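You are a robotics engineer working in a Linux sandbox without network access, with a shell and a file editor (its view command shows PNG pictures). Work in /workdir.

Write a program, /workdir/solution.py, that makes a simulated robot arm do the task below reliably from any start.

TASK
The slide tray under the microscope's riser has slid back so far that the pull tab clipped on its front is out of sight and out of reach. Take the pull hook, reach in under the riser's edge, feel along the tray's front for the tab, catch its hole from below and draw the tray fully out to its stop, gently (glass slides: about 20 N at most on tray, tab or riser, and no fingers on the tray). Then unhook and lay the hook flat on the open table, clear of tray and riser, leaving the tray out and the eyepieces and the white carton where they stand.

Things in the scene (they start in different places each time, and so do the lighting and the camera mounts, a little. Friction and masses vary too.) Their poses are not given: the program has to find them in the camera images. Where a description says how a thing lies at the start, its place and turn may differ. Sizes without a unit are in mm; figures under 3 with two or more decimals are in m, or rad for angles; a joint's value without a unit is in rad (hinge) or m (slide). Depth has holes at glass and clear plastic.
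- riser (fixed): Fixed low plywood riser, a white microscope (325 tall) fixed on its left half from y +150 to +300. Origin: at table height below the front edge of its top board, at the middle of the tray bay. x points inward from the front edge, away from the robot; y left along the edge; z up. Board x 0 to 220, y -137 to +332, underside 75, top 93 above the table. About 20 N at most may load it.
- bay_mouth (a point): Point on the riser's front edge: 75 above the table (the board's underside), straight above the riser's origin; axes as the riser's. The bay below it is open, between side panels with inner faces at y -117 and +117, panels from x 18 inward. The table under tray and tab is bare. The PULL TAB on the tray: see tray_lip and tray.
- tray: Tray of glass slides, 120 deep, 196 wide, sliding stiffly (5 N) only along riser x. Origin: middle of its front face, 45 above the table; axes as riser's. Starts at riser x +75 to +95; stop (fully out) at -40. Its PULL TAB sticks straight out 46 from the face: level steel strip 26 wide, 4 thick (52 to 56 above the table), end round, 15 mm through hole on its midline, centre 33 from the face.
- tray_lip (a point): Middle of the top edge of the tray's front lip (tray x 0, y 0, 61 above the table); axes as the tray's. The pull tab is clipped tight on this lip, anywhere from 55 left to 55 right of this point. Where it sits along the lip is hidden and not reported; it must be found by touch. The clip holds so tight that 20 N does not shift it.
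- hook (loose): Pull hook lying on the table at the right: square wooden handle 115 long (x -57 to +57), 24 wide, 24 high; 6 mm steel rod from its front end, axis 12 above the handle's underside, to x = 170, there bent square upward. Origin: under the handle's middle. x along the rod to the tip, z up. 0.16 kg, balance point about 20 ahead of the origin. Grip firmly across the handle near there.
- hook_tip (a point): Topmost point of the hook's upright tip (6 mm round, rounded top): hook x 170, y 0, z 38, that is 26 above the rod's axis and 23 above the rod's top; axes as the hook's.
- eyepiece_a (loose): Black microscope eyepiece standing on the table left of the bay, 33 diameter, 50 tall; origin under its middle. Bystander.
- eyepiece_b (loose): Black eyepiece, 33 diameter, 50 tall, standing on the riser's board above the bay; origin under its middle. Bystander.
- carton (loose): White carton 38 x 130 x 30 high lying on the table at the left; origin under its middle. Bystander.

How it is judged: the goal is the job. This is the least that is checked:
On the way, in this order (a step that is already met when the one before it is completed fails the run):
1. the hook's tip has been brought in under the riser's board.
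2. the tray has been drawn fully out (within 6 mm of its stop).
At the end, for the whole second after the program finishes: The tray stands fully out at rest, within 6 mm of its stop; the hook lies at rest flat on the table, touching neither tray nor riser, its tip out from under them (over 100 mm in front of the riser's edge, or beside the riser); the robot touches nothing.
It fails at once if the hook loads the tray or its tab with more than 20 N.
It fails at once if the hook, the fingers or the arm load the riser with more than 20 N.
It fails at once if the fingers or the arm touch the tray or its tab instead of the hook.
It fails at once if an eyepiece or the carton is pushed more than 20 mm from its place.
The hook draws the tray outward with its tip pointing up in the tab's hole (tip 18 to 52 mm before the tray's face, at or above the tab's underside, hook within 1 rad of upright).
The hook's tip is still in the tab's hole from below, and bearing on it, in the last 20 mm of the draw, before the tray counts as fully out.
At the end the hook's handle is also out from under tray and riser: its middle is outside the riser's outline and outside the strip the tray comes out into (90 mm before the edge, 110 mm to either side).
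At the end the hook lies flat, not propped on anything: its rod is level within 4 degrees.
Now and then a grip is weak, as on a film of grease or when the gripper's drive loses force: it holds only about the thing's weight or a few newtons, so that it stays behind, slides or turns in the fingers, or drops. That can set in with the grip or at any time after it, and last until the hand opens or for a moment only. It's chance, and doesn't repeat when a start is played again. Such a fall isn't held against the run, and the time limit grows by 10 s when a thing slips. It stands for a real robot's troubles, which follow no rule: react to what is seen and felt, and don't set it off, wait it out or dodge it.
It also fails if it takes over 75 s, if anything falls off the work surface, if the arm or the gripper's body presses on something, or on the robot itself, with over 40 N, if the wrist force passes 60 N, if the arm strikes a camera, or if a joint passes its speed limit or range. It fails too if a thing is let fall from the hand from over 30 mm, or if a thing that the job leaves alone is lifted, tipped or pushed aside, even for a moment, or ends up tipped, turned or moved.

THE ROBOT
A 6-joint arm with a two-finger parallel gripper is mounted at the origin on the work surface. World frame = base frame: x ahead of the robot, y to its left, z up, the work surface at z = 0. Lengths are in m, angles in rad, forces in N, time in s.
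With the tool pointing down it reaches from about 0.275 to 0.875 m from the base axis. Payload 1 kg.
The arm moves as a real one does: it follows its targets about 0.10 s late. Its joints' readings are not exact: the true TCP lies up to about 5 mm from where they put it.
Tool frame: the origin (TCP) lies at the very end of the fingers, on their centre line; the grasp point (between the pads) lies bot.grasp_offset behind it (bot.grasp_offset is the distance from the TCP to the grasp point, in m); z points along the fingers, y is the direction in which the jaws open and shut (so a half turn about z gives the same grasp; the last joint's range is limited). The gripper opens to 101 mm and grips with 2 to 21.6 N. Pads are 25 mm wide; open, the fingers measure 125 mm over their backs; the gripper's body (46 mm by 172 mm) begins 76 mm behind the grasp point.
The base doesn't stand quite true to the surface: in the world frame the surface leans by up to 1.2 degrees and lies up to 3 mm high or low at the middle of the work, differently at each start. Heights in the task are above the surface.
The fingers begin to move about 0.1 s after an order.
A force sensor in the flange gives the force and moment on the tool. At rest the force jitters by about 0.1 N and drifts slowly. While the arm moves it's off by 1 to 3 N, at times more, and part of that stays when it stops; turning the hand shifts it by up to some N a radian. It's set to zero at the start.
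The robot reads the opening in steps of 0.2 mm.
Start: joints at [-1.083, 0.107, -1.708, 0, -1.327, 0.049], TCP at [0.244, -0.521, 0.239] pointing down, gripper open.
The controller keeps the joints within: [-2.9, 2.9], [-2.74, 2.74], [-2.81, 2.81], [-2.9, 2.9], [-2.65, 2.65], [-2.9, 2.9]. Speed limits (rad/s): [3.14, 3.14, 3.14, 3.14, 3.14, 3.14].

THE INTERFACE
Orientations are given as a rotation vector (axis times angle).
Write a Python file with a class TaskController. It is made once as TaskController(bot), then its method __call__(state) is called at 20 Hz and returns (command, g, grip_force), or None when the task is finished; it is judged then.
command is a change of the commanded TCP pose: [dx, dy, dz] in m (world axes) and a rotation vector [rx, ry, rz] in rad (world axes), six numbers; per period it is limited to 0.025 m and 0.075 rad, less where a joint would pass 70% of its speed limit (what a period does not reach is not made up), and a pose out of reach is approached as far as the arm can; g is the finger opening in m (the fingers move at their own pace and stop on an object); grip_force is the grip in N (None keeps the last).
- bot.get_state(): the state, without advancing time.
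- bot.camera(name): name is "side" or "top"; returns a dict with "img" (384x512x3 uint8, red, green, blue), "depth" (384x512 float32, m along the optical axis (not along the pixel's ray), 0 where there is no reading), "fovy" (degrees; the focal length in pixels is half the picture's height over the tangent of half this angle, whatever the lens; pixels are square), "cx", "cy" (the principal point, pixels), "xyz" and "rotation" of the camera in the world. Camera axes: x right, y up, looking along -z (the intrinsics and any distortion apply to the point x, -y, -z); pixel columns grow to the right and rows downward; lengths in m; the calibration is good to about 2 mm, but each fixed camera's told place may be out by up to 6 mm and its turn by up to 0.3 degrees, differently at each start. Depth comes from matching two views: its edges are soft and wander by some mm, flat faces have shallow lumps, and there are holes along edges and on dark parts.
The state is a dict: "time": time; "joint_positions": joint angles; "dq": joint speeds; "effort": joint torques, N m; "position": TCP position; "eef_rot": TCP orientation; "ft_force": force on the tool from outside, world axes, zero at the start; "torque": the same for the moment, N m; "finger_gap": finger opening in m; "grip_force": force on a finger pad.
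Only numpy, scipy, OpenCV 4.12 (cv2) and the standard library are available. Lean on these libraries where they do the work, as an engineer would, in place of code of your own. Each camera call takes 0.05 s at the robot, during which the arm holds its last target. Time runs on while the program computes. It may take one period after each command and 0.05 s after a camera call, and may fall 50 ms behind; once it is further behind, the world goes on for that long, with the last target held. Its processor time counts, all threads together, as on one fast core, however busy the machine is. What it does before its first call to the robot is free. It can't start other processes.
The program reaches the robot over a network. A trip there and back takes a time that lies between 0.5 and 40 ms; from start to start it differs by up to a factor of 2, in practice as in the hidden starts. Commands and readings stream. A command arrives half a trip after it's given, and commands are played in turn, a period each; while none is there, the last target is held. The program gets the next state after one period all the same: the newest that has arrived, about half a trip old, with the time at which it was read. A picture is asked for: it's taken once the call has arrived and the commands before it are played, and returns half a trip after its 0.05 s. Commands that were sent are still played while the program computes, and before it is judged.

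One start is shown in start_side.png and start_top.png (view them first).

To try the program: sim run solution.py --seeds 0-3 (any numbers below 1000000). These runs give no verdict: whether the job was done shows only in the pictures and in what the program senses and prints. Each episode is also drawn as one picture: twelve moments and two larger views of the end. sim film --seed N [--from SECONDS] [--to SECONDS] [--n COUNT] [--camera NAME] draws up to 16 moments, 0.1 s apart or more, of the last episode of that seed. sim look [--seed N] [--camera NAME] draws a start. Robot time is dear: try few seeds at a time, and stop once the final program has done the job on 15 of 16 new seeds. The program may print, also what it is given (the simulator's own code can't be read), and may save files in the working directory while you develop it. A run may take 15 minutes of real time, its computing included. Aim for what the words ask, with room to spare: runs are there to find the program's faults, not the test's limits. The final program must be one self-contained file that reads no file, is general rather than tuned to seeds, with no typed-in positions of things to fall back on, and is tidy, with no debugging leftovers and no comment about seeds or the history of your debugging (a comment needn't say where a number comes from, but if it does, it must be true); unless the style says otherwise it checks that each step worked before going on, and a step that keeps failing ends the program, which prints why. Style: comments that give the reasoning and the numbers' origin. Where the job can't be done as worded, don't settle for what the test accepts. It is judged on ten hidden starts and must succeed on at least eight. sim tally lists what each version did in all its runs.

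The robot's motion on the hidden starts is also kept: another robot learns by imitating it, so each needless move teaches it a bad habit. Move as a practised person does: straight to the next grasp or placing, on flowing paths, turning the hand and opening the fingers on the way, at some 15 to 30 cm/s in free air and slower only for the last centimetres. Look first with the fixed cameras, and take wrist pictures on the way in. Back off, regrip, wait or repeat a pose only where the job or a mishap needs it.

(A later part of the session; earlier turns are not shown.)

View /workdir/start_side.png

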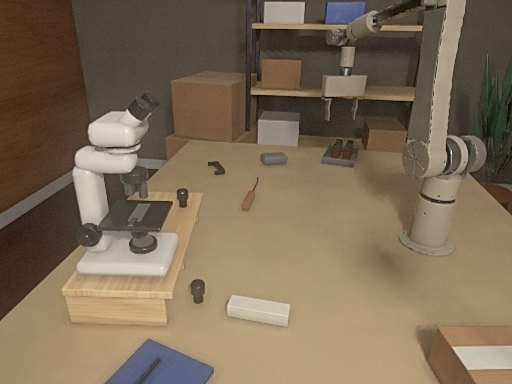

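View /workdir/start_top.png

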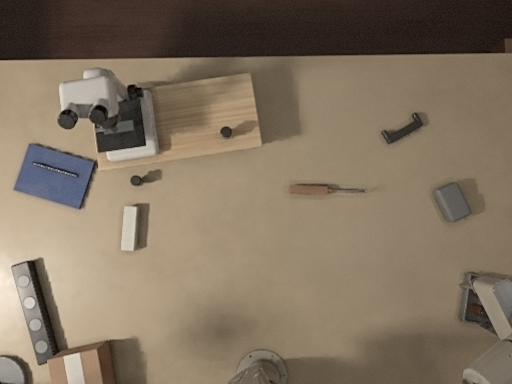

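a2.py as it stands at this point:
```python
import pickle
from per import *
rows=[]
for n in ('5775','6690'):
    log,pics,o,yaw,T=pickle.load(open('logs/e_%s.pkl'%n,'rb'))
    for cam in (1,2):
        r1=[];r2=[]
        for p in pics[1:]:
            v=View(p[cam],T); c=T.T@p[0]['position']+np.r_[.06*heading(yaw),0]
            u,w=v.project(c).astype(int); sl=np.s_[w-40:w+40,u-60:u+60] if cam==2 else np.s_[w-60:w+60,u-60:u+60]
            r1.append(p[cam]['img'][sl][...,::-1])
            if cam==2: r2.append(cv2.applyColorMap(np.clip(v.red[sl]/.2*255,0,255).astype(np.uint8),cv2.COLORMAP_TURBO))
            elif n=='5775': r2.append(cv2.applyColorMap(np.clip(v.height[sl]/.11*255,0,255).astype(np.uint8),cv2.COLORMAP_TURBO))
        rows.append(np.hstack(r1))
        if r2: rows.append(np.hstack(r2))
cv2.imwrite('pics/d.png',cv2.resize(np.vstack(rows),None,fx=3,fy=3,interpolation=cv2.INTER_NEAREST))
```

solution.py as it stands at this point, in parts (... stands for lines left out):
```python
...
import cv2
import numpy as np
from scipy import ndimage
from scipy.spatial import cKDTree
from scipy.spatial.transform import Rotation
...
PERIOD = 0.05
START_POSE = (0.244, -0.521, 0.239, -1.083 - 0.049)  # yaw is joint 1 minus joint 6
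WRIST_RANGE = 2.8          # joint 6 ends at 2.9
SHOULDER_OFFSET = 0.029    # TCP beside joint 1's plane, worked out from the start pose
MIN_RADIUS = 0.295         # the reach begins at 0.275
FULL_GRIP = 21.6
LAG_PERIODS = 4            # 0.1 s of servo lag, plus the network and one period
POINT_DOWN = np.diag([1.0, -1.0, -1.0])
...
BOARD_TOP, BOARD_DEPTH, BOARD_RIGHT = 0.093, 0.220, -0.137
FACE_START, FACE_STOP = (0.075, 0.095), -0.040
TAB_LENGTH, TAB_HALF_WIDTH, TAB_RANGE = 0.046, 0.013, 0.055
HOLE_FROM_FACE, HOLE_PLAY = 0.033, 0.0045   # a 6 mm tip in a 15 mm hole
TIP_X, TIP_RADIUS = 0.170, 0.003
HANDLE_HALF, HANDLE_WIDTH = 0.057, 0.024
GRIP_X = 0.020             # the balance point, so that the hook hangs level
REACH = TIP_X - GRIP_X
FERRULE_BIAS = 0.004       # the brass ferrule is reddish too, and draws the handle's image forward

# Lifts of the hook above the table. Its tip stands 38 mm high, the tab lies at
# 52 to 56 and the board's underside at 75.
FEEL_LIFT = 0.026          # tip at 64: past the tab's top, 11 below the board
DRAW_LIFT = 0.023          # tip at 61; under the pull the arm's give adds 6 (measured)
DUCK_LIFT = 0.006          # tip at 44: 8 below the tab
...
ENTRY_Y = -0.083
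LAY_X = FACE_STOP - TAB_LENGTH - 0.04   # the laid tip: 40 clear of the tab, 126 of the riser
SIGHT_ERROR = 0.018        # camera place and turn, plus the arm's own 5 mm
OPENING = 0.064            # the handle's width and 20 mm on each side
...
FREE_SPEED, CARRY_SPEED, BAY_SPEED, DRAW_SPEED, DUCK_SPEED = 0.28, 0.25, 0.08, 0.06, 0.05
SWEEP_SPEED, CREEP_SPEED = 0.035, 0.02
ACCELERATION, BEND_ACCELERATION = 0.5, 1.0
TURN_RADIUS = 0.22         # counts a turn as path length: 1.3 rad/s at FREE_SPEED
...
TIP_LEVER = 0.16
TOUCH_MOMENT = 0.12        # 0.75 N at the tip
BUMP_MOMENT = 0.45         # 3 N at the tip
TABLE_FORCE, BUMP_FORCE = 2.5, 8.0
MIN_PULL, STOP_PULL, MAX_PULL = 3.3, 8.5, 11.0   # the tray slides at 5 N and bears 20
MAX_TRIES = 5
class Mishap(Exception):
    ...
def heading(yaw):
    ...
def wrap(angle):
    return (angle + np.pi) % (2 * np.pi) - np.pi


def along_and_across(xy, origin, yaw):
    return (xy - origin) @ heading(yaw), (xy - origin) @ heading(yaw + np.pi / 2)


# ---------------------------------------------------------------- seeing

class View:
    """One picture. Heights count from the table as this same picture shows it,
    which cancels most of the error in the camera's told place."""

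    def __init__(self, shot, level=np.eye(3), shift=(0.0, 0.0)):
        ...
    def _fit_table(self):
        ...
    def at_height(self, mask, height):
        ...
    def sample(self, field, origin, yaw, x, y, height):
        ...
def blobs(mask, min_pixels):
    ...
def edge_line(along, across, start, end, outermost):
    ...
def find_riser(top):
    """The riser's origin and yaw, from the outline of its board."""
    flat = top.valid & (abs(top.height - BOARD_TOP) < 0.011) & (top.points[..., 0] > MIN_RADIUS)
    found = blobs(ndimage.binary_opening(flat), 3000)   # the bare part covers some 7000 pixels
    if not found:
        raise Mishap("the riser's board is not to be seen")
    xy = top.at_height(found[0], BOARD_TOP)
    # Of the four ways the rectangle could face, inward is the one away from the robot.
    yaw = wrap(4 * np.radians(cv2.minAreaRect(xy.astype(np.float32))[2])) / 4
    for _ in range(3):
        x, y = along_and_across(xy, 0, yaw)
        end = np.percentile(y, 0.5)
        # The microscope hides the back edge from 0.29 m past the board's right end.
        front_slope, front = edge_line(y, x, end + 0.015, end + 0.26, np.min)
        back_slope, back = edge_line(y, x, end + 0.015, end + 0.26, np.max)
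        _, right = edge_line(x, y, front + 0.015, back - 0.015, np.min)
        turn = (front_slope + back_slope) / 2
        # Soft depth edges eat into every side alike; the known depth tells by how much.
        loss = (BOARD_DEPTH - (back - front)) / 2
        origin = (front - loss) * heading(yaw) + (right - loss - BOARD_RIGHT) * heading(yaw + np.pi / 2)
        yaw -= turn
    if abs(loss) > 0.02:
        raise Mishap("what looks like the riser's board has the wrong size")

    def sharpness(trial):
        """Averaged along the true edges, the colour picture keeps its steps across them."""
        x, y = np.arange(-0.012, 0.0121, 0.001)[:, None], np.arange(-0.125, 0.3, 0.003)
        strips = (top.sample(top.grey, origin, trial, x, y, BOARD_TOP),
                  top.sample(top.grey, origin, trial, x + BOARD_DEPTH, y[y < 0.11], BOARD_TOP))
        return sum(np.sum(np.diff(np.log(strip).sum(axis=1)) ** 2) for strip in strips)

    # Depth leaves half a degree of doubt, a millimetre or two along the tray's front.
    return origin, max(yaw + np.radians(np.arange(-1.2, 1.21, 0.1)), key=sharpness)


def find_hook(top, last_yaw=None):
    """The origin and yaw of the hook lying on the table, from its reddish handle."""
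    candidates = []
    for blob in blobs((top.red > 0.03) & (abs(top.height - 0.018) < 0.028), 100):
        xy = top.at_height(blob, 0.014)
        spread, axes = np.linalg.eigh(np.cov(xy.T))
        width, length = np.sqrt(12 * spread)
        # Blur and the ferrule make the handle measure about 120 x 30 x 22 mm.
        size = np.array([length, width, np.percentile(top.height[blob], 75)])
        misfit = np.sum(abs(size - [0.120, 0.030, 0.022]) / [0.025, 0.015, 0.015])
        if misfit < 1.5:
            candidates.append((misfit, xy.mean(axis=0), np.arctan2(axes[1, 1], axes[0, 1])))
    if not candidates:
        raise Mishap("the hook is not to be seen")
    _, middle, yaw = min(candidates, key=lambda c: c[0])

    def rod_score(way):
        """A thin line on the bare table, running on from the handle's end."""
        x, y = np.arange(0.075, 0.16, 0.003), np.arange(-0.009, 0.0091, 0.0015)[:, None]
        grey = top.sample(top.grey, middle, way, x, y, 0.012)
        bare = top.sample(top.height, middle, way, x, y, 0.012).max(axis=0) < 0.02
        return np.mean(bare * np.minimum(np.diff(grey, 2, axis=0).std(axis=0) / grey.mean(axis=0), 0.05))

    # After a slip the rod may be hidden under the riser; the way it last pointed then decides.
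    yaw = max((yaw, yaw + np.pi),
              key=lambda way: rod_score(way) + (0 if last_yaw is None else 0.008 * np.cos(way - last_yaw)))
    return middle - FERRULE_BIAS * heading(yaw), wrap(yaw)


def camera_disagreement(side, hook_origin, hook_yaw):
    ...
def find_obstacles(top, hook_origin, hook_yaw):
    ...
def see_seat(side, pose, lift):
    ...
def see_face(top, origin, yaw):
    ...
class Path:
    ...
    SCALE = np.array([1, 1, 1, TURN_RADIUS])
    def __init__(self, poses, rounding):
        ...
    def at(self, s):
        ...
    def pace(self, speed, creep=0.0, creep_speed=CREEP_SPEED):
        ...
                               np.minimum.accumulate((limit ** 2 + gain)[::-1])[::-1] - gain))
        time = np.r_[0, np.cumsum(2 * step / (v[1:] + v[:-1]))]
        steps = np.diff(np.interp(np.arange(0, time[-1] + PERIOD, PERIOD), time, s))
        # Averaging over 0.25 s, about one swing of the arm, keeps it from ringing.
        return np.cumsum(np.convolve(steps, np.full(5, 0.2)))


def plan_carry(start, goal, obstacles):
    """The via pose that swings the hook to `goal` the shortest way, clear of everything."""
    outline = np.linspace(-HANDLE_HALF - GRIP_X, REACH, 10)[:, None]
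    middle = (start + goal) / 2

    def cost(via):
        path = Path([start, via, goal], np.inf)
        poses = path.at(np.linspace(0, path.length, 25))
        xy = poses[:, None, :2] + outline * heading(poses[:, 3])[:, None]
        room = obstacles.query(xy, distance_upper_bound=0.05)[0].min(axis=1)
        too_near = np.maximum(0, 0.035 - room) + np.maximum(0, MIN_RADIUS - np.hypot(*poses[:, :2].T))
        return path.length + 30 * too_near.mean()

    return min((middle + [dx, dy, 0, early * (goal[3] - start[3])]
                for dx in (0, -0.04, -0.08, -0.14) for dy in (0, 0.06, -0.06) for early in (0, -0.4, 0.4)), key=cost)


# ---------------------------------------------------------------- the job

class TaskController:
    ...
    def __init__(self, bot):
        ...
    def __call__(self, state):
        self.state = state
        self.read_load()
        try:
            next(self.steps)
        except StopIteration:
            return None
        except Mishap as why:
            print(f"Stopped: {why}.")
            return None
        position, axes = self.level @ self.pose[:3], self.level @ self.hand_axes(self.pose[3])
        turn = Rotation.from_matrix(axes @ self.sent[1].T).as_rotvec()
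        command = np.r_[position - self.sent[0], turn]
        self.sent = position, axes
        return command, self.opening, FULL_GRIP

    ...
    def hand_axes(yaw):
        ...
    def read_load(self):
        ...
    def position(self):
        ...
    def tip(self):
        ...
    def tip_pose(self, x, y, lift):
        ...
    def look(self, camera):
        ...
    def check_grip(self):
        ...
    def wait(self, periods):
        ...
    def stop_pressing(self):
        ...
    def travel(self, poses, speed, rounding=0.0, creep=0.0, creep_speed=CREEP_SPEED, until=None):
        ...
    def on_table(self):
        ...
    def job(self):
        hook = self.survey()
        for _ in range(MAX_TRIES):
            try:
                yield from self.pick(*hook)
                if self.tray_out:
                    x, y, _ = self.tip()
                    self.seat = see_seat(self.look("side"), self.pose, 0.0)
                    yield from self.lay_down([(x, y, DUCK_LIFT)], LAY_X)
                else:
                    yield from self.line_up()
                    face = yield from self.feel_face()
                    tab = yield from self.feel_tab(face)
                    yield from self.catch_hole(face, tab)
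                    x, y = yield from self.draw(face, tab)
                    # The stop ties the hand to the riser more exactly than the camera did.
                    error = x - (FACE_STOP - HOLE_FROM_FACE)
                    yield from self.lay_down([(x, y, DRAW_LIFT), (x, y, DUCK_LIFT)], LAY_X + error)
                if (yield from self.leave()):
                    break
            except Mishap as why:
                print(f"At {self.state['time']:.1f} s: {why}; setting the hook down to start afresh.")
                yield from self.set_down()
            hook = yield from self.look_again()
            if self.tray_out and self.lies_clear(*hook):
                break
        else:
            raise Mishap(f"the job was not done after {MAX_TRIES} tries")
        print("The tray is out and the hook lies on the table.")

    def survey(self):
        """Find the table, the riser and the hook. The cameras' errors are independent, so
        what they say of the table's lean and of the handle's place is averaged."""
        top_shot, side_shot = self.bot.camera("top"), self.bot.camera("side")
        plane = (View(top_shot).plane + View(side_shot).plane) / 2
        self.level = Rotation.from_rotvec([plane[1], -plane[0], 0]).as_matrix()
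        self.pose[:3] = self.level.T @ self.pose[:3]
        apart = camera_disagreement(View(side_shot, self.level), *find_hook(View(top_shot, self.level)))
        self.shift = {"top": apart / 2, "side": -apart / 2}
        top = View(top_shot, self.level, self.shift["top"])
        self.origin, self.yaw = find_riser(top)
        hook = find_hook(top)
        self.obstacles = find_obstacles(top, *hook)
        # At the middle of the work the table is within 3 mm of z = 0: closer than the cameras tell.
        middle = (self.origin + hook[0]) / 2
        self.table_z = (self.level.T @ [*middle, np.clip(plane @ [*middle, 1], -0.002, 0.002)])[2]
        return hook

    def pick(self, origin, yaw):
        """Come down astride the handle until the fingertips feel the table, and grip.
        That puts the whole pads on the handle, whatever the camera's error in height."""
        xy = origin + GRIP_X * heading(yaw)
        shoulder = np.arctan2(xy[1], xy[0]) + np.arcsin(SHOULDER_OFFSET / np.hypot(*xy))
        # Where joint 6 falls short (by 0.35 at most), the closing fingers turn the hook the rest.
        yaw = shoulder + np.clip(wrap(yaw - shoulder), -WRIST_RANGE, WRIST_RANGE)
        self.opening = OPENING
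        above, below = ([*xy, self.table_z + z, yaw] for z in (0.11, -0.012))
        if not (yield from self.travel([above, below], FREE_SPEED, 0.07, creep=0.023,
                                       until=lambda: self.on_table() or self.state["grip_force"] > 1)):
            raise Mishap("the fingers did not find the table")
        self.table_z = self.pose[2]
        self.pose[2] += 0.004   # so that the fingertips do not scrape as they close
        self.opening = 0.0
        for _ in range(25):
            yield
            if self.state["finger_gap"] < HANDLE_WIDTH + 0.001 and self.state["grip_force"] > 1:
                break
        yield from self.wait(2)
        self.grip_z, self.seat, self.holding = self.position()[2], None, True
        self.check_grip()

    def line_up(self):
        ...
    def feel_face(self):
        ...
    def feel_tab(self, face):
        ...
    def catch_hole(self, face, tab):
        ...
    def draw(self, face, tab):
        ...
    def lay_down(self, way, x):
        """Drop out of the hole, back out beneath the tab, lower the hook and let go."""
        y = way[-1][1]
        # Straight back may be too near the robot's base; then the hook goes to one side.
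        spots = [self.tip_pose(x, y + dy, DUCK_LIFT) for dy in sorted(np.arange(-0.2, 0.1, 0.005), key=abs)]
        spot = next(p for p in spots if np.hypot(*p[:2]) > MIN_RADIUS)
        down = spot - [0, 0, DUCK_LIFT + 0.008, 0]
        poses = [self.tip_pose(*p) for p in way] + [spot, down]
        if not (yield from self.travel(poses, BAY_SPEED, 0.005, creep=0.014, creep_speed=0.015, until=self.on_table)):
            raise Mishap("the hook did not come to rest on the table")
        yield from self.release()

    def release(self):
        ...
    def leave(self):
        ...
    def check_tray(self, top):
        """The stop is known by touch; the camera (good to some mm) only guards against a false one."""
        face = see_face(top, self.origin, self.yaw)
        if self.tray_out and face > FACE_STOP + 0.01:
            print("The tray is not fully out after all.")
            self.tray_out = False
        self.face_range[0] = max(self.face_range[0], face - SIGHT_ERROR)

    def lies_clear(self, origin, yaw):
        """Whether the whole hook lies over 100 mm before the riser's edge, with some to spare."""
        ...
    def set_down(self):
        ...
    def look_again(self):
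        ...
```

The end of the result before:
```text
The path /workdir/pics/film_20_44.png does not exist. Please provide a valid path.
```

```bash
cd /workdir; python3 - <<'E'
import pickle,glob
from solution import *
for f in sorted(glob.glob('logs/r_*')):
    log,pics,o,yaw,T=pickle.load(open(f,'rb'))
    q=np.array([l[5]['joint_positions'] for l in log])
    top=View(pics[0][1],T); ob=find_obstacles(top,*find_hook(top))
    P=np.array([l[1] for l in log if l[0]=='line_up']); out=np.linspace(-.077,.15,12)[:,None]
    room=ob.query(P[:,None,:2]+out*heading(P[:,3])[:,None])[0].min(1)
    pk=lambda t,k=0:max([np.linalg.norm(l[4][3:]) for l in [l for l in log if l[0]==t][k:]] or [0])
    print(f,'q6 %.2f %.2f'%(q[:,5].min(),q[:,5].max()),'room start %.0f min %.0f'%(room[0]*1e3,room.min()*1e3),'M carry %.2f face %.2f catch %.2f'%(pk('line_up'),pk('feel_face'),pk('catch_hole',10)),'rmin %.3f'%min(np.hypot(*l[1][:2]) for l in log))
E
```

View /workdir/pics/film_27_44.png

View /workdir/pics/film_27_47.png

```text
logs/r_565_82.pkl q6 -0.17 1.22 room start 174 min 31 M carry 0.07 face 0.05 catch 0.06 rmin 0.296
logs/r_577_-48.pkl q6 -1.90 0.05 room start 94 min 35 M carry 0.06 face 0.07 catch 0.07 rmin 0.329
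logs/r_578_46.pkl q6 -1.48 0.05 room start 84 min 34 M carry 0.08 face 0.05 catch 0.06 rmin 0.306
logs/r_585_106.pkl q6 -2.64 0.17 room start 65 min 29 M carry 0.07 face 0.04 catch 0.06 rmin 0.311
logs/r_586_28.pkl q6 -0.21 0.51 room start 103 min 33 M carry 0.09 face 0.05 catch 0.06 rmin 0.314
logs/r_598_-76.pkl q6 -1.88 0.22 room start 170 min 36 M carry 0.09 face 0.05 catch 0.07 rmin 0.317
logs/r_601_88.pkl q6 -0.07 2.78 room start 166 min 32 M carry 0.04 face 0.04 catch 0.06 rmin 0.327
logs/r_608_47.pkl q6 -0.14 0.34 room start 156 min 16 M carry 0.14 face 0.05 catch 0.83 rmin 0.318
logs/r_615_43.pkl q6 0.05 1.94 room start 139 min 34 M carry 0.06 face 0.04 catch 0.05 rmin 0.358
logs/r_618_5.pkl q6 -1.84 0.06 room start 94 min 33 M carry 0.16 face 0.05 catch 0.05 rmin 0.336
logs/r_619_5.pkl q6 -0.60 0.23 room start 167 min 0 M carry 0.13 face 0.05 catch 0.05 rmin 0.350
logs/r_630_117.pkl q6 -2.51 0.06 room start 24 min 24 M carry 0.12 face 0.05 catch 0.06 rmin 0.360
logs/r_645_-2.pkl q6 0.05 1.15 room start 96 min 37 M carry 0.06 face 0.05 catch 0.05 rmin 0.392
logs/r_662_50.pkl q6 -1.98 0.15 room start 139 min 21 M carry 0.21 face 0.04 catch 0.06 rmin 0.360
logs/r_671_31.pkl q6 -0.21 1.97 room start 172 min 36 M carry 0.06 face 0.08 catch 0.07 rmin 0.386
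logs/r_676_-19.pkl q6 -2.80 0.25 room start 153 min 39 M carry 0.05 face 0.10 catch 0.07 rmin 0.395
```

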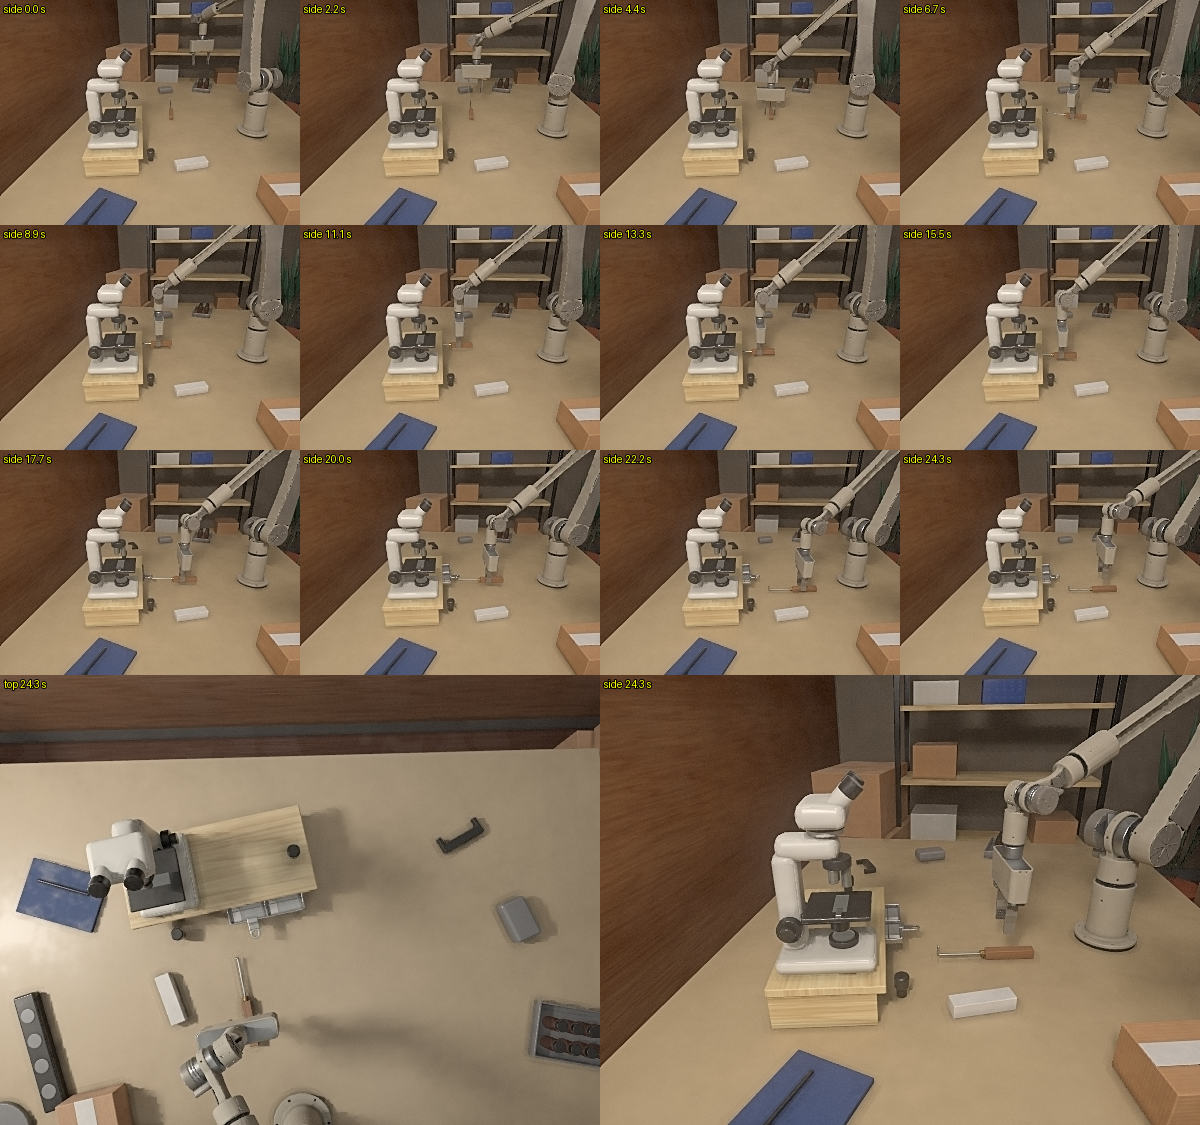

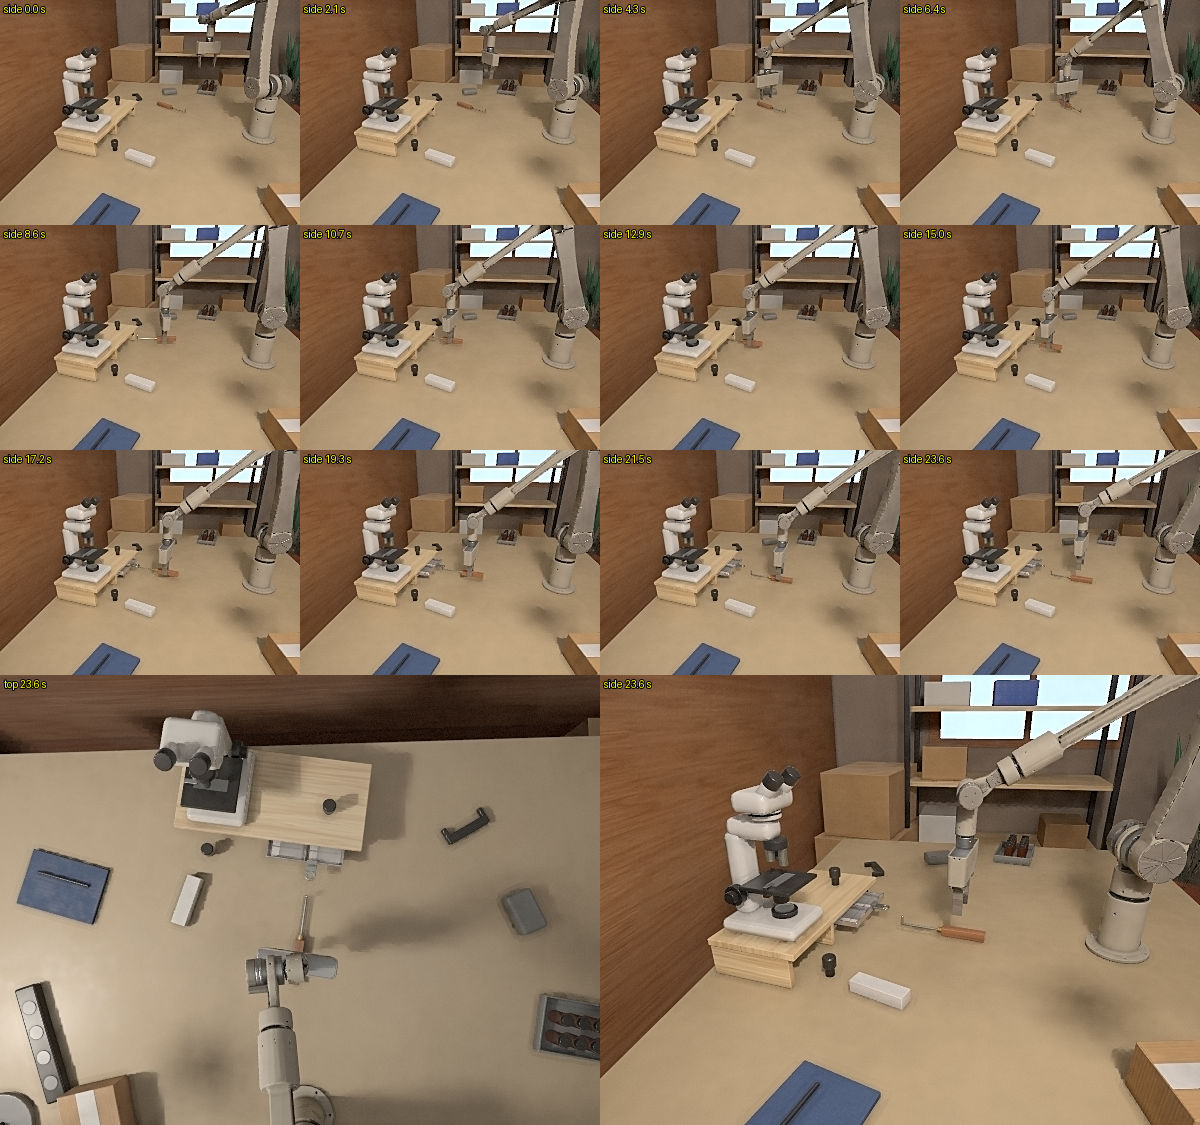

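```bash
cd /workdir; python3 - <<'E'
s=open('solution.py').read()
def rep(a,b):
    global s
    assert s.count(a)==1,a
    s=s.replace(a,b)
rep('FERRULE_BIAS = 0.004 ','FERRULE_BIAS = 0.002 ')
rep('''        turn = Rotation.from_matrix(axes @ self.sent[1].T).as_rotvec()
        command = np.r_[position - self.sent[0], turn]
        self.sent = position, axes
        return command, self.opening, FULL_GRIP''','''        # Commands are changes, so they are kept within what one period can do, or the sum
        # of them would be lost. The small limit on tilt leans the hand to the table gently.
        step = position - self.sent[0]
        step /= max(1.0, np.linalg.norm(step) / 0.02)
        most = np.array([0.003, 0.003, 0.07])
        turn = np.clip(Rotation.from_matrix(axes @ self.sent[1].T).as_rotvec(), -most, most)
        self.sent = self.sent[0] + step, Rotation.from_rotvec(turn).as_matrix() @ self.sent[1]
        return np.r_[step, turn], self.opening, FULL_GRIP''')
rep('''# ---------------------------------------------------------------- seeing''','''def shoulder_angle(xy):
    """Joint 1 with the hand over `xy`. Joint 6 is this angle minus the hand's yaw."""
    x, y = np.transpose(xy)
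    return np.arctan2(y, x) + np.arcsin(SHOULDER_OFFSET / np.hypot(x, y))


# ---------------------------------------------------------------- seeing''')
rep("np.arctan2(xy[1], xy[0]) + np.arcsin(SHOULDER_OFFSET / np.hypot(*xy))","shoulder_angle(xy)")
a=s.index('def plan_carry'); b=s.index('    return min((middle + [dx')
s=s[:a]+'''def trouble(poses, obstacles):
    """For each pose, by how much the held hook lacks its 35 mm of room or the arm its range."""
    outline = np.linspace(-HANDLE_HALF - GRIP_X, REACH, 10)[:, None]
    xy = poses[:, None, :2] + outline * heading(poses[:, 3])[:, None]
    room = obstacles.query(xy, distance_upper_bound=0.05)[0].min(axis=1)
    wrist = abs(shoulder_angle(poses[:, :2]) - poses[:, 3])
    return np.maximum(0, [0.035 - room, MIN_RADIUS - np.hypot(*poses[:, :2].T), wrist - WRIST_RANGE]).sum(axis=0)


def plan_carry(start, goal, obstacles):
    """The via pose that swings the hook to `goal` the shortest way, clear of everything."""
    middle = (start + goal) / 2

    def cost(via):
        path = Path([start, via, goal], np.inf)
        return path.length + 30 * trouble(path.at(np.linspace(0, path.length, 25)), obstacles).mean()

'''+s[b:]
rep('''        spots = [self.tip_pose(x, y + dy, DUCK_LIFT) for dy in sorted(np.arange(-0.2, 0.1, 0.005), key=abs)]
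        spot = next(p for p in spots if np.hypot(*p[:2]) > MIN_RADIUS)
''','''        aside = np.linspace(-0.2, 0.1, 61)
        spots = np.array([self.tip_pose(x, y + dy, DUCK_LIFT) for dy in aside])
        spot = spots[np.argmin(abs(aside) + 30 * trouble(spots, self.obstacles))]
''')
open('solution.py','w').write(s)
import pickle,numpy as np
from solution import *
log,pics,o,yaw,T=pickle.load(open('logs/r_676_-19.pkl','rb'))
print(np.degrees([l[1][3] for l in log if l[0]=='pick'][-1]),[round(l[5]['finger_gap']*1e3,1) for l in log if l[0]=='line_up'][:8])
E
cat dev.py > i5.py; cat >> i5.py <<'E'
    def pick(s,o,yaw):
        yield from Base.pick(s,o-.02*(heading(yaw+.34)-heading(yaw)),yaw+.34)
    def line_up(s):
        for _ in range(12):
            print(round(s.state['finger_gap']*1e3,1),end=' '); s.pose=s.pose+[0,0,.001,0]; yield
        s.pose=s.pose-[0,0,.012,0]
        yield from s.wait(8)
        raise StopTest
class StopTest(Exception): pass
_c=TaskController.__call__
def call(s,st):
    try: return _c(s,st)
    except StopTest: return None
TaskController.__call__=call
E
sim run i5.py --seeds 48-50 | grep -v drawn
```

```text
132.28105055084632 [23.9, 23.9, 23.9, 23.9, 23.9, 23.9, 23.9, 23.9]
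seed 48: ran (7.37 s, 0.07 s of it while the program computed)
  peaks (forces smoothed over 0.04 s; joint_speed as a share of its limit): {'wrist_N': 6.89, 'joint_speed': 0.34}
  printed:
    0.0 pick [0. 0. 0.] | 23.9 5.0 line_up [  29.4 -388.    -0.4] | 23.9 23.9 23.9 23.9 23.9 23.9 23.9 23.9 23.9 23.9 23.9 
seed 49: ran (6.68 s, 0.11 s of it while the program computed)
  peaks (forces smoothed over 0.04 s; joint_speed as a share of its limit): {'wrist_N': 4.55, 'joint_speed': 0.39}
  printed:
    0.0 pick [0. 0. 0.] | 23.9 4.4 line_up [-161.1 -444.6   -0.2] | 23.9 23.9 23.9 23.9 23.9 23.9 23.9 23.9 23.9 23.9 23.9 
seed 50: ran (6.61 s, 0.1 s of it while the program computed)
  peaks (forces smoothed over 0.04 s; joint_speed as a share of its limit): {'wrist_N': 4.69, 'joint_speed': 0.35}
  printed:
    0.0 pick [0. 0. 0.] | 23.9 4.3 line_up [-223.4 -508.7   -0.3] | 23.9 23.9 23.9 23.9 23.9 23.9 23.9 23.9 23.9 23.9 23.9 
3 run
```

```bash
cd /workdir; python3 - <<'E'
s=open('solution.py').read()
def rep(a,b):
    global s
    assert s.count(a)==1,a
    s=s.replace(a,b)
rep('''        self.face_range[0] = max(self.face_range[0], face - SIGHT_ERROR)
''','''        self.face_range[0] = max(self.face_range[0], face - SIGHT_ERROR)
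        if face < -0.01:   # in plain sight, so it is no farther in either
            self.face_range[1] = face + SIGHT_ERROR
''')
rep('''        hook = self.survey()
        for _ in range(MAX_TRIES):''','''        try:
            hook = self.survey()
        except Mishap:
            hook = self.survey()   # depth noise differs from picture to picture
        for _ in range(MAX_TRIES):''')
rep('''        self.pose[:3] = self.level.T @ self.pose[:3]
''','''        self.pose[:3] = self.level.T @ self.sent[0]
''')
open('solution.py','w').write(s)
E
cat > cap3.py <<'E'
import pickle,numpy as np
class TaskController:
    def __init__(s,bot): s.bot=bot
    def __call__(s,st):
        d={n:[s.bot.camera(n)] for n in('top','side')}
        pickle.dump(d,open('/workdir/data/x%d.pkl'%(d['top'][0]['xyz'][0]*1e7),'wb'))
E
sim run cap3.py --seeds 100-123 | tail -1
python3 - <<'E'
import glob,pickle,numpy as np
s=open('solution.py').read()
s=s.replace("    # After a slip the rod","    print('rod %.3f %.3f'%tuple(sorted([rod_score(yaw),rod_score(yaw+np.pi)])),'misfit',np.round([c[0] for c in candidates],2),end=' ')\n    # After a slip the rod").replace("    if abs(loss) > 0.02:","    print('loss %.1f px %d'%(loss*1e3,found[0].sum()),end=' ')\n    if abs(loss) > 0.02:")
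exec(s)
ims=[]
for f in sorted(glob.glob('data/x*')):
    d=pickle.load(open(f,'rb')); t=View(d['top'][0]); sd=View(d['side'][0])
    o,y=find_riser(t); h=find_hook(t); ap=camera_disagreement(sd,*h); ob=find_obstacles(t,*h)
    st=np.r_[h[0]+.02*heading(h[1]),0,0]; sh=shoulder_angle(st[:2]); st[3]=sh+np.clip(wrap(h[1]-sh),-2.8,2.8)
    g=np.r_[o-.18*heading(y)-.083*heading(y+np.pi/2),0,y]; P=Path([st,plan_carry(st,g,ob),g],np.inf); ps=P.at(np.linspace(0,P.length,40))
    print('yaw %.0f'%np.degrees(h[1]),'apart',(ap*1e3).round(0),'trouble %.0f'%(trouble(ps,ob).max()*1e3),'r %.3f'%np.hypot(*st[:2]))
    im=d['top'][0]['img'][...,::-1].copy()
    def px(xy,z):
        p=(np.r_[xy,z+xy@t.plane[:2]+t.plane[2]]-t.eye)@t.axes; return tuple(np.round(t.centre+t.focal*p[:2]*[1,-1]/-p[2]).astype(int).tolist())
    for p in ps[::5]: cv2.line(im,px(p[:2]-.077*heading(p[3]),.03),px(p[:2]+.15*heading(p[3]),.03),(255,120,0))
    cv2.circle(im,px(h[0]+.17*heading(h[1]),.03),4,(0,0,255))
    cv2.polylines(im,[np.array([px(o+a*heading(y)+b*heading(y+np.pi/2),.093) for a,b in((0,-.137),(0,.332),(.22,.332),(.22,-.137))])],True,(0,255,0))
    ims.append(im[50:340,90:490])
cv2.imwrite('pics/d.png',np.vstack([np.hstack(ims[i:i+4]) for i in range(0,24,4)]))
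E
```

View /workdir/pics/d.png

```text
24 run
loss 6.0 px 7309 rod 0.006 0.049 misfit [0.42] yaw -19 apart [ -6. -10.] trouble 0 r 0.480
loss 7.2 px 7174 rod 0.006 0.047 misfit [0.22] yaw -11 apart [14.  4.] trouble 0 r 0.479
loss 5.3 px 7411 rod 0.006 0.050 misfit [0.43] yaw 17 apart [-1. -4.] trouble 0 r 0.592
loss 7.8 px 6940 rod 0.005 0.050 misfit [0.29 1.23] yaw 152 apart [3. 7.] trouble 0 r 0.617
loss 6.7 px 6876 rod 0.005 0.039 misfit [0.41] yaw -70 apart [ 6. -5.] trouble 0 r 0.573
loss 6.6 px 7323 rod 0.004 0.026 misfit [0.49] yaw -90 apart [-2. 14.] trouble 0 r 0.523
loss 7.1 px 7377 rod 0.008 0.048 misfit [0.37] yaw 39 apart [ 3. 17.] trouble 0 r 0.463
loss 8.8 px 6897 rod 0.007 0.036 misfit [0.22] yaw 52 apart [ -4. -12.] trouble 0 r 0.595
loss 7.7 px 7262 rod 0.006 0.050 misfit [0.27 1.24] yaw 178 apart [-1. -1.] trouble 0 r 0.616
loss 5.7 px 7314 rod 0.008 0.041 misfit [0.16 1.17] yaw 57 apart [ 2. -5.] trouble 1 r 0.517
loss 6.5 px 7402 rod 0.006 0.037 misfit [0.31 1.17] yaw -106 apart [ 2. -5.] trouble 0 r 0.438
loss 6.0 px 7120 rod 0.005 0.042 misfit [0.33] yaw -74 apart [-2. 16.] trouble 0 r 0.487
loss 5.6 px 7285 rod 0.005 0.050 misfit [0.27] yaw 22 apart [15. 12.] trouble 1 r 0.579
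loss 5.9 px 7070 rod 0.006 0.040 misfit [0.1  1.24] yaw 36 apart [3. 0.] trouble 3 r 0.518
loss 6.2 px 7353 rod 0.005 0.033 misfit [0.16] yaw -68 apart [-13.  -1.] trouble 0 r 0.488
loss 6.9 px 7656 rod 0.005 0.039 misfit [0.35] yaw -87 apart [ 3. 11.] trouble 2 r 0.453
loss 6.0 px 7253 rod 0.006 0.045 misfit [0.2] yaw 56 apart [ 1. -9.] trouble 0 r 0.649
loss 7.1 px 7086 rod 0.006 0.041 misfit [0.22 1.29] yaw 71 apart [ -5. -14.] trouble 2 r 0.530
loss 6.1 px 7716 rod 0.005 0.024 misfit [0.15 1.43] yaw -85 apart [  2. -13.] trouble 9 r 0.440
loss 6.7 px 7353 rod 0.006 0.050 misfit [0.29] yaw 51 apart [ -2. -12.] trouble 1 r 0.599
loss 7.2 px 7069 rod 0.004 0.034 misfit [0.21 1.34] yaw -45 apart [ 4. 10.] trouble 0 r 0.568
loss 5.3 px 7253 rod 0.004 0.050 misfit [0.35] yaw 9 apart [6. 7.] trouble 6 r 0.589
loss 6.9 px 7257 rod 0.006 0.030 misfit [0.24] yaw 106 apart [ 5. 14.] trouble 0 r 0.560
loss 7.7 px 7298 rod 0.005 0.050 misfit [0.47 0.91] yaw 30 apart [ 1. -2.] trouble 0 r 0.593
```

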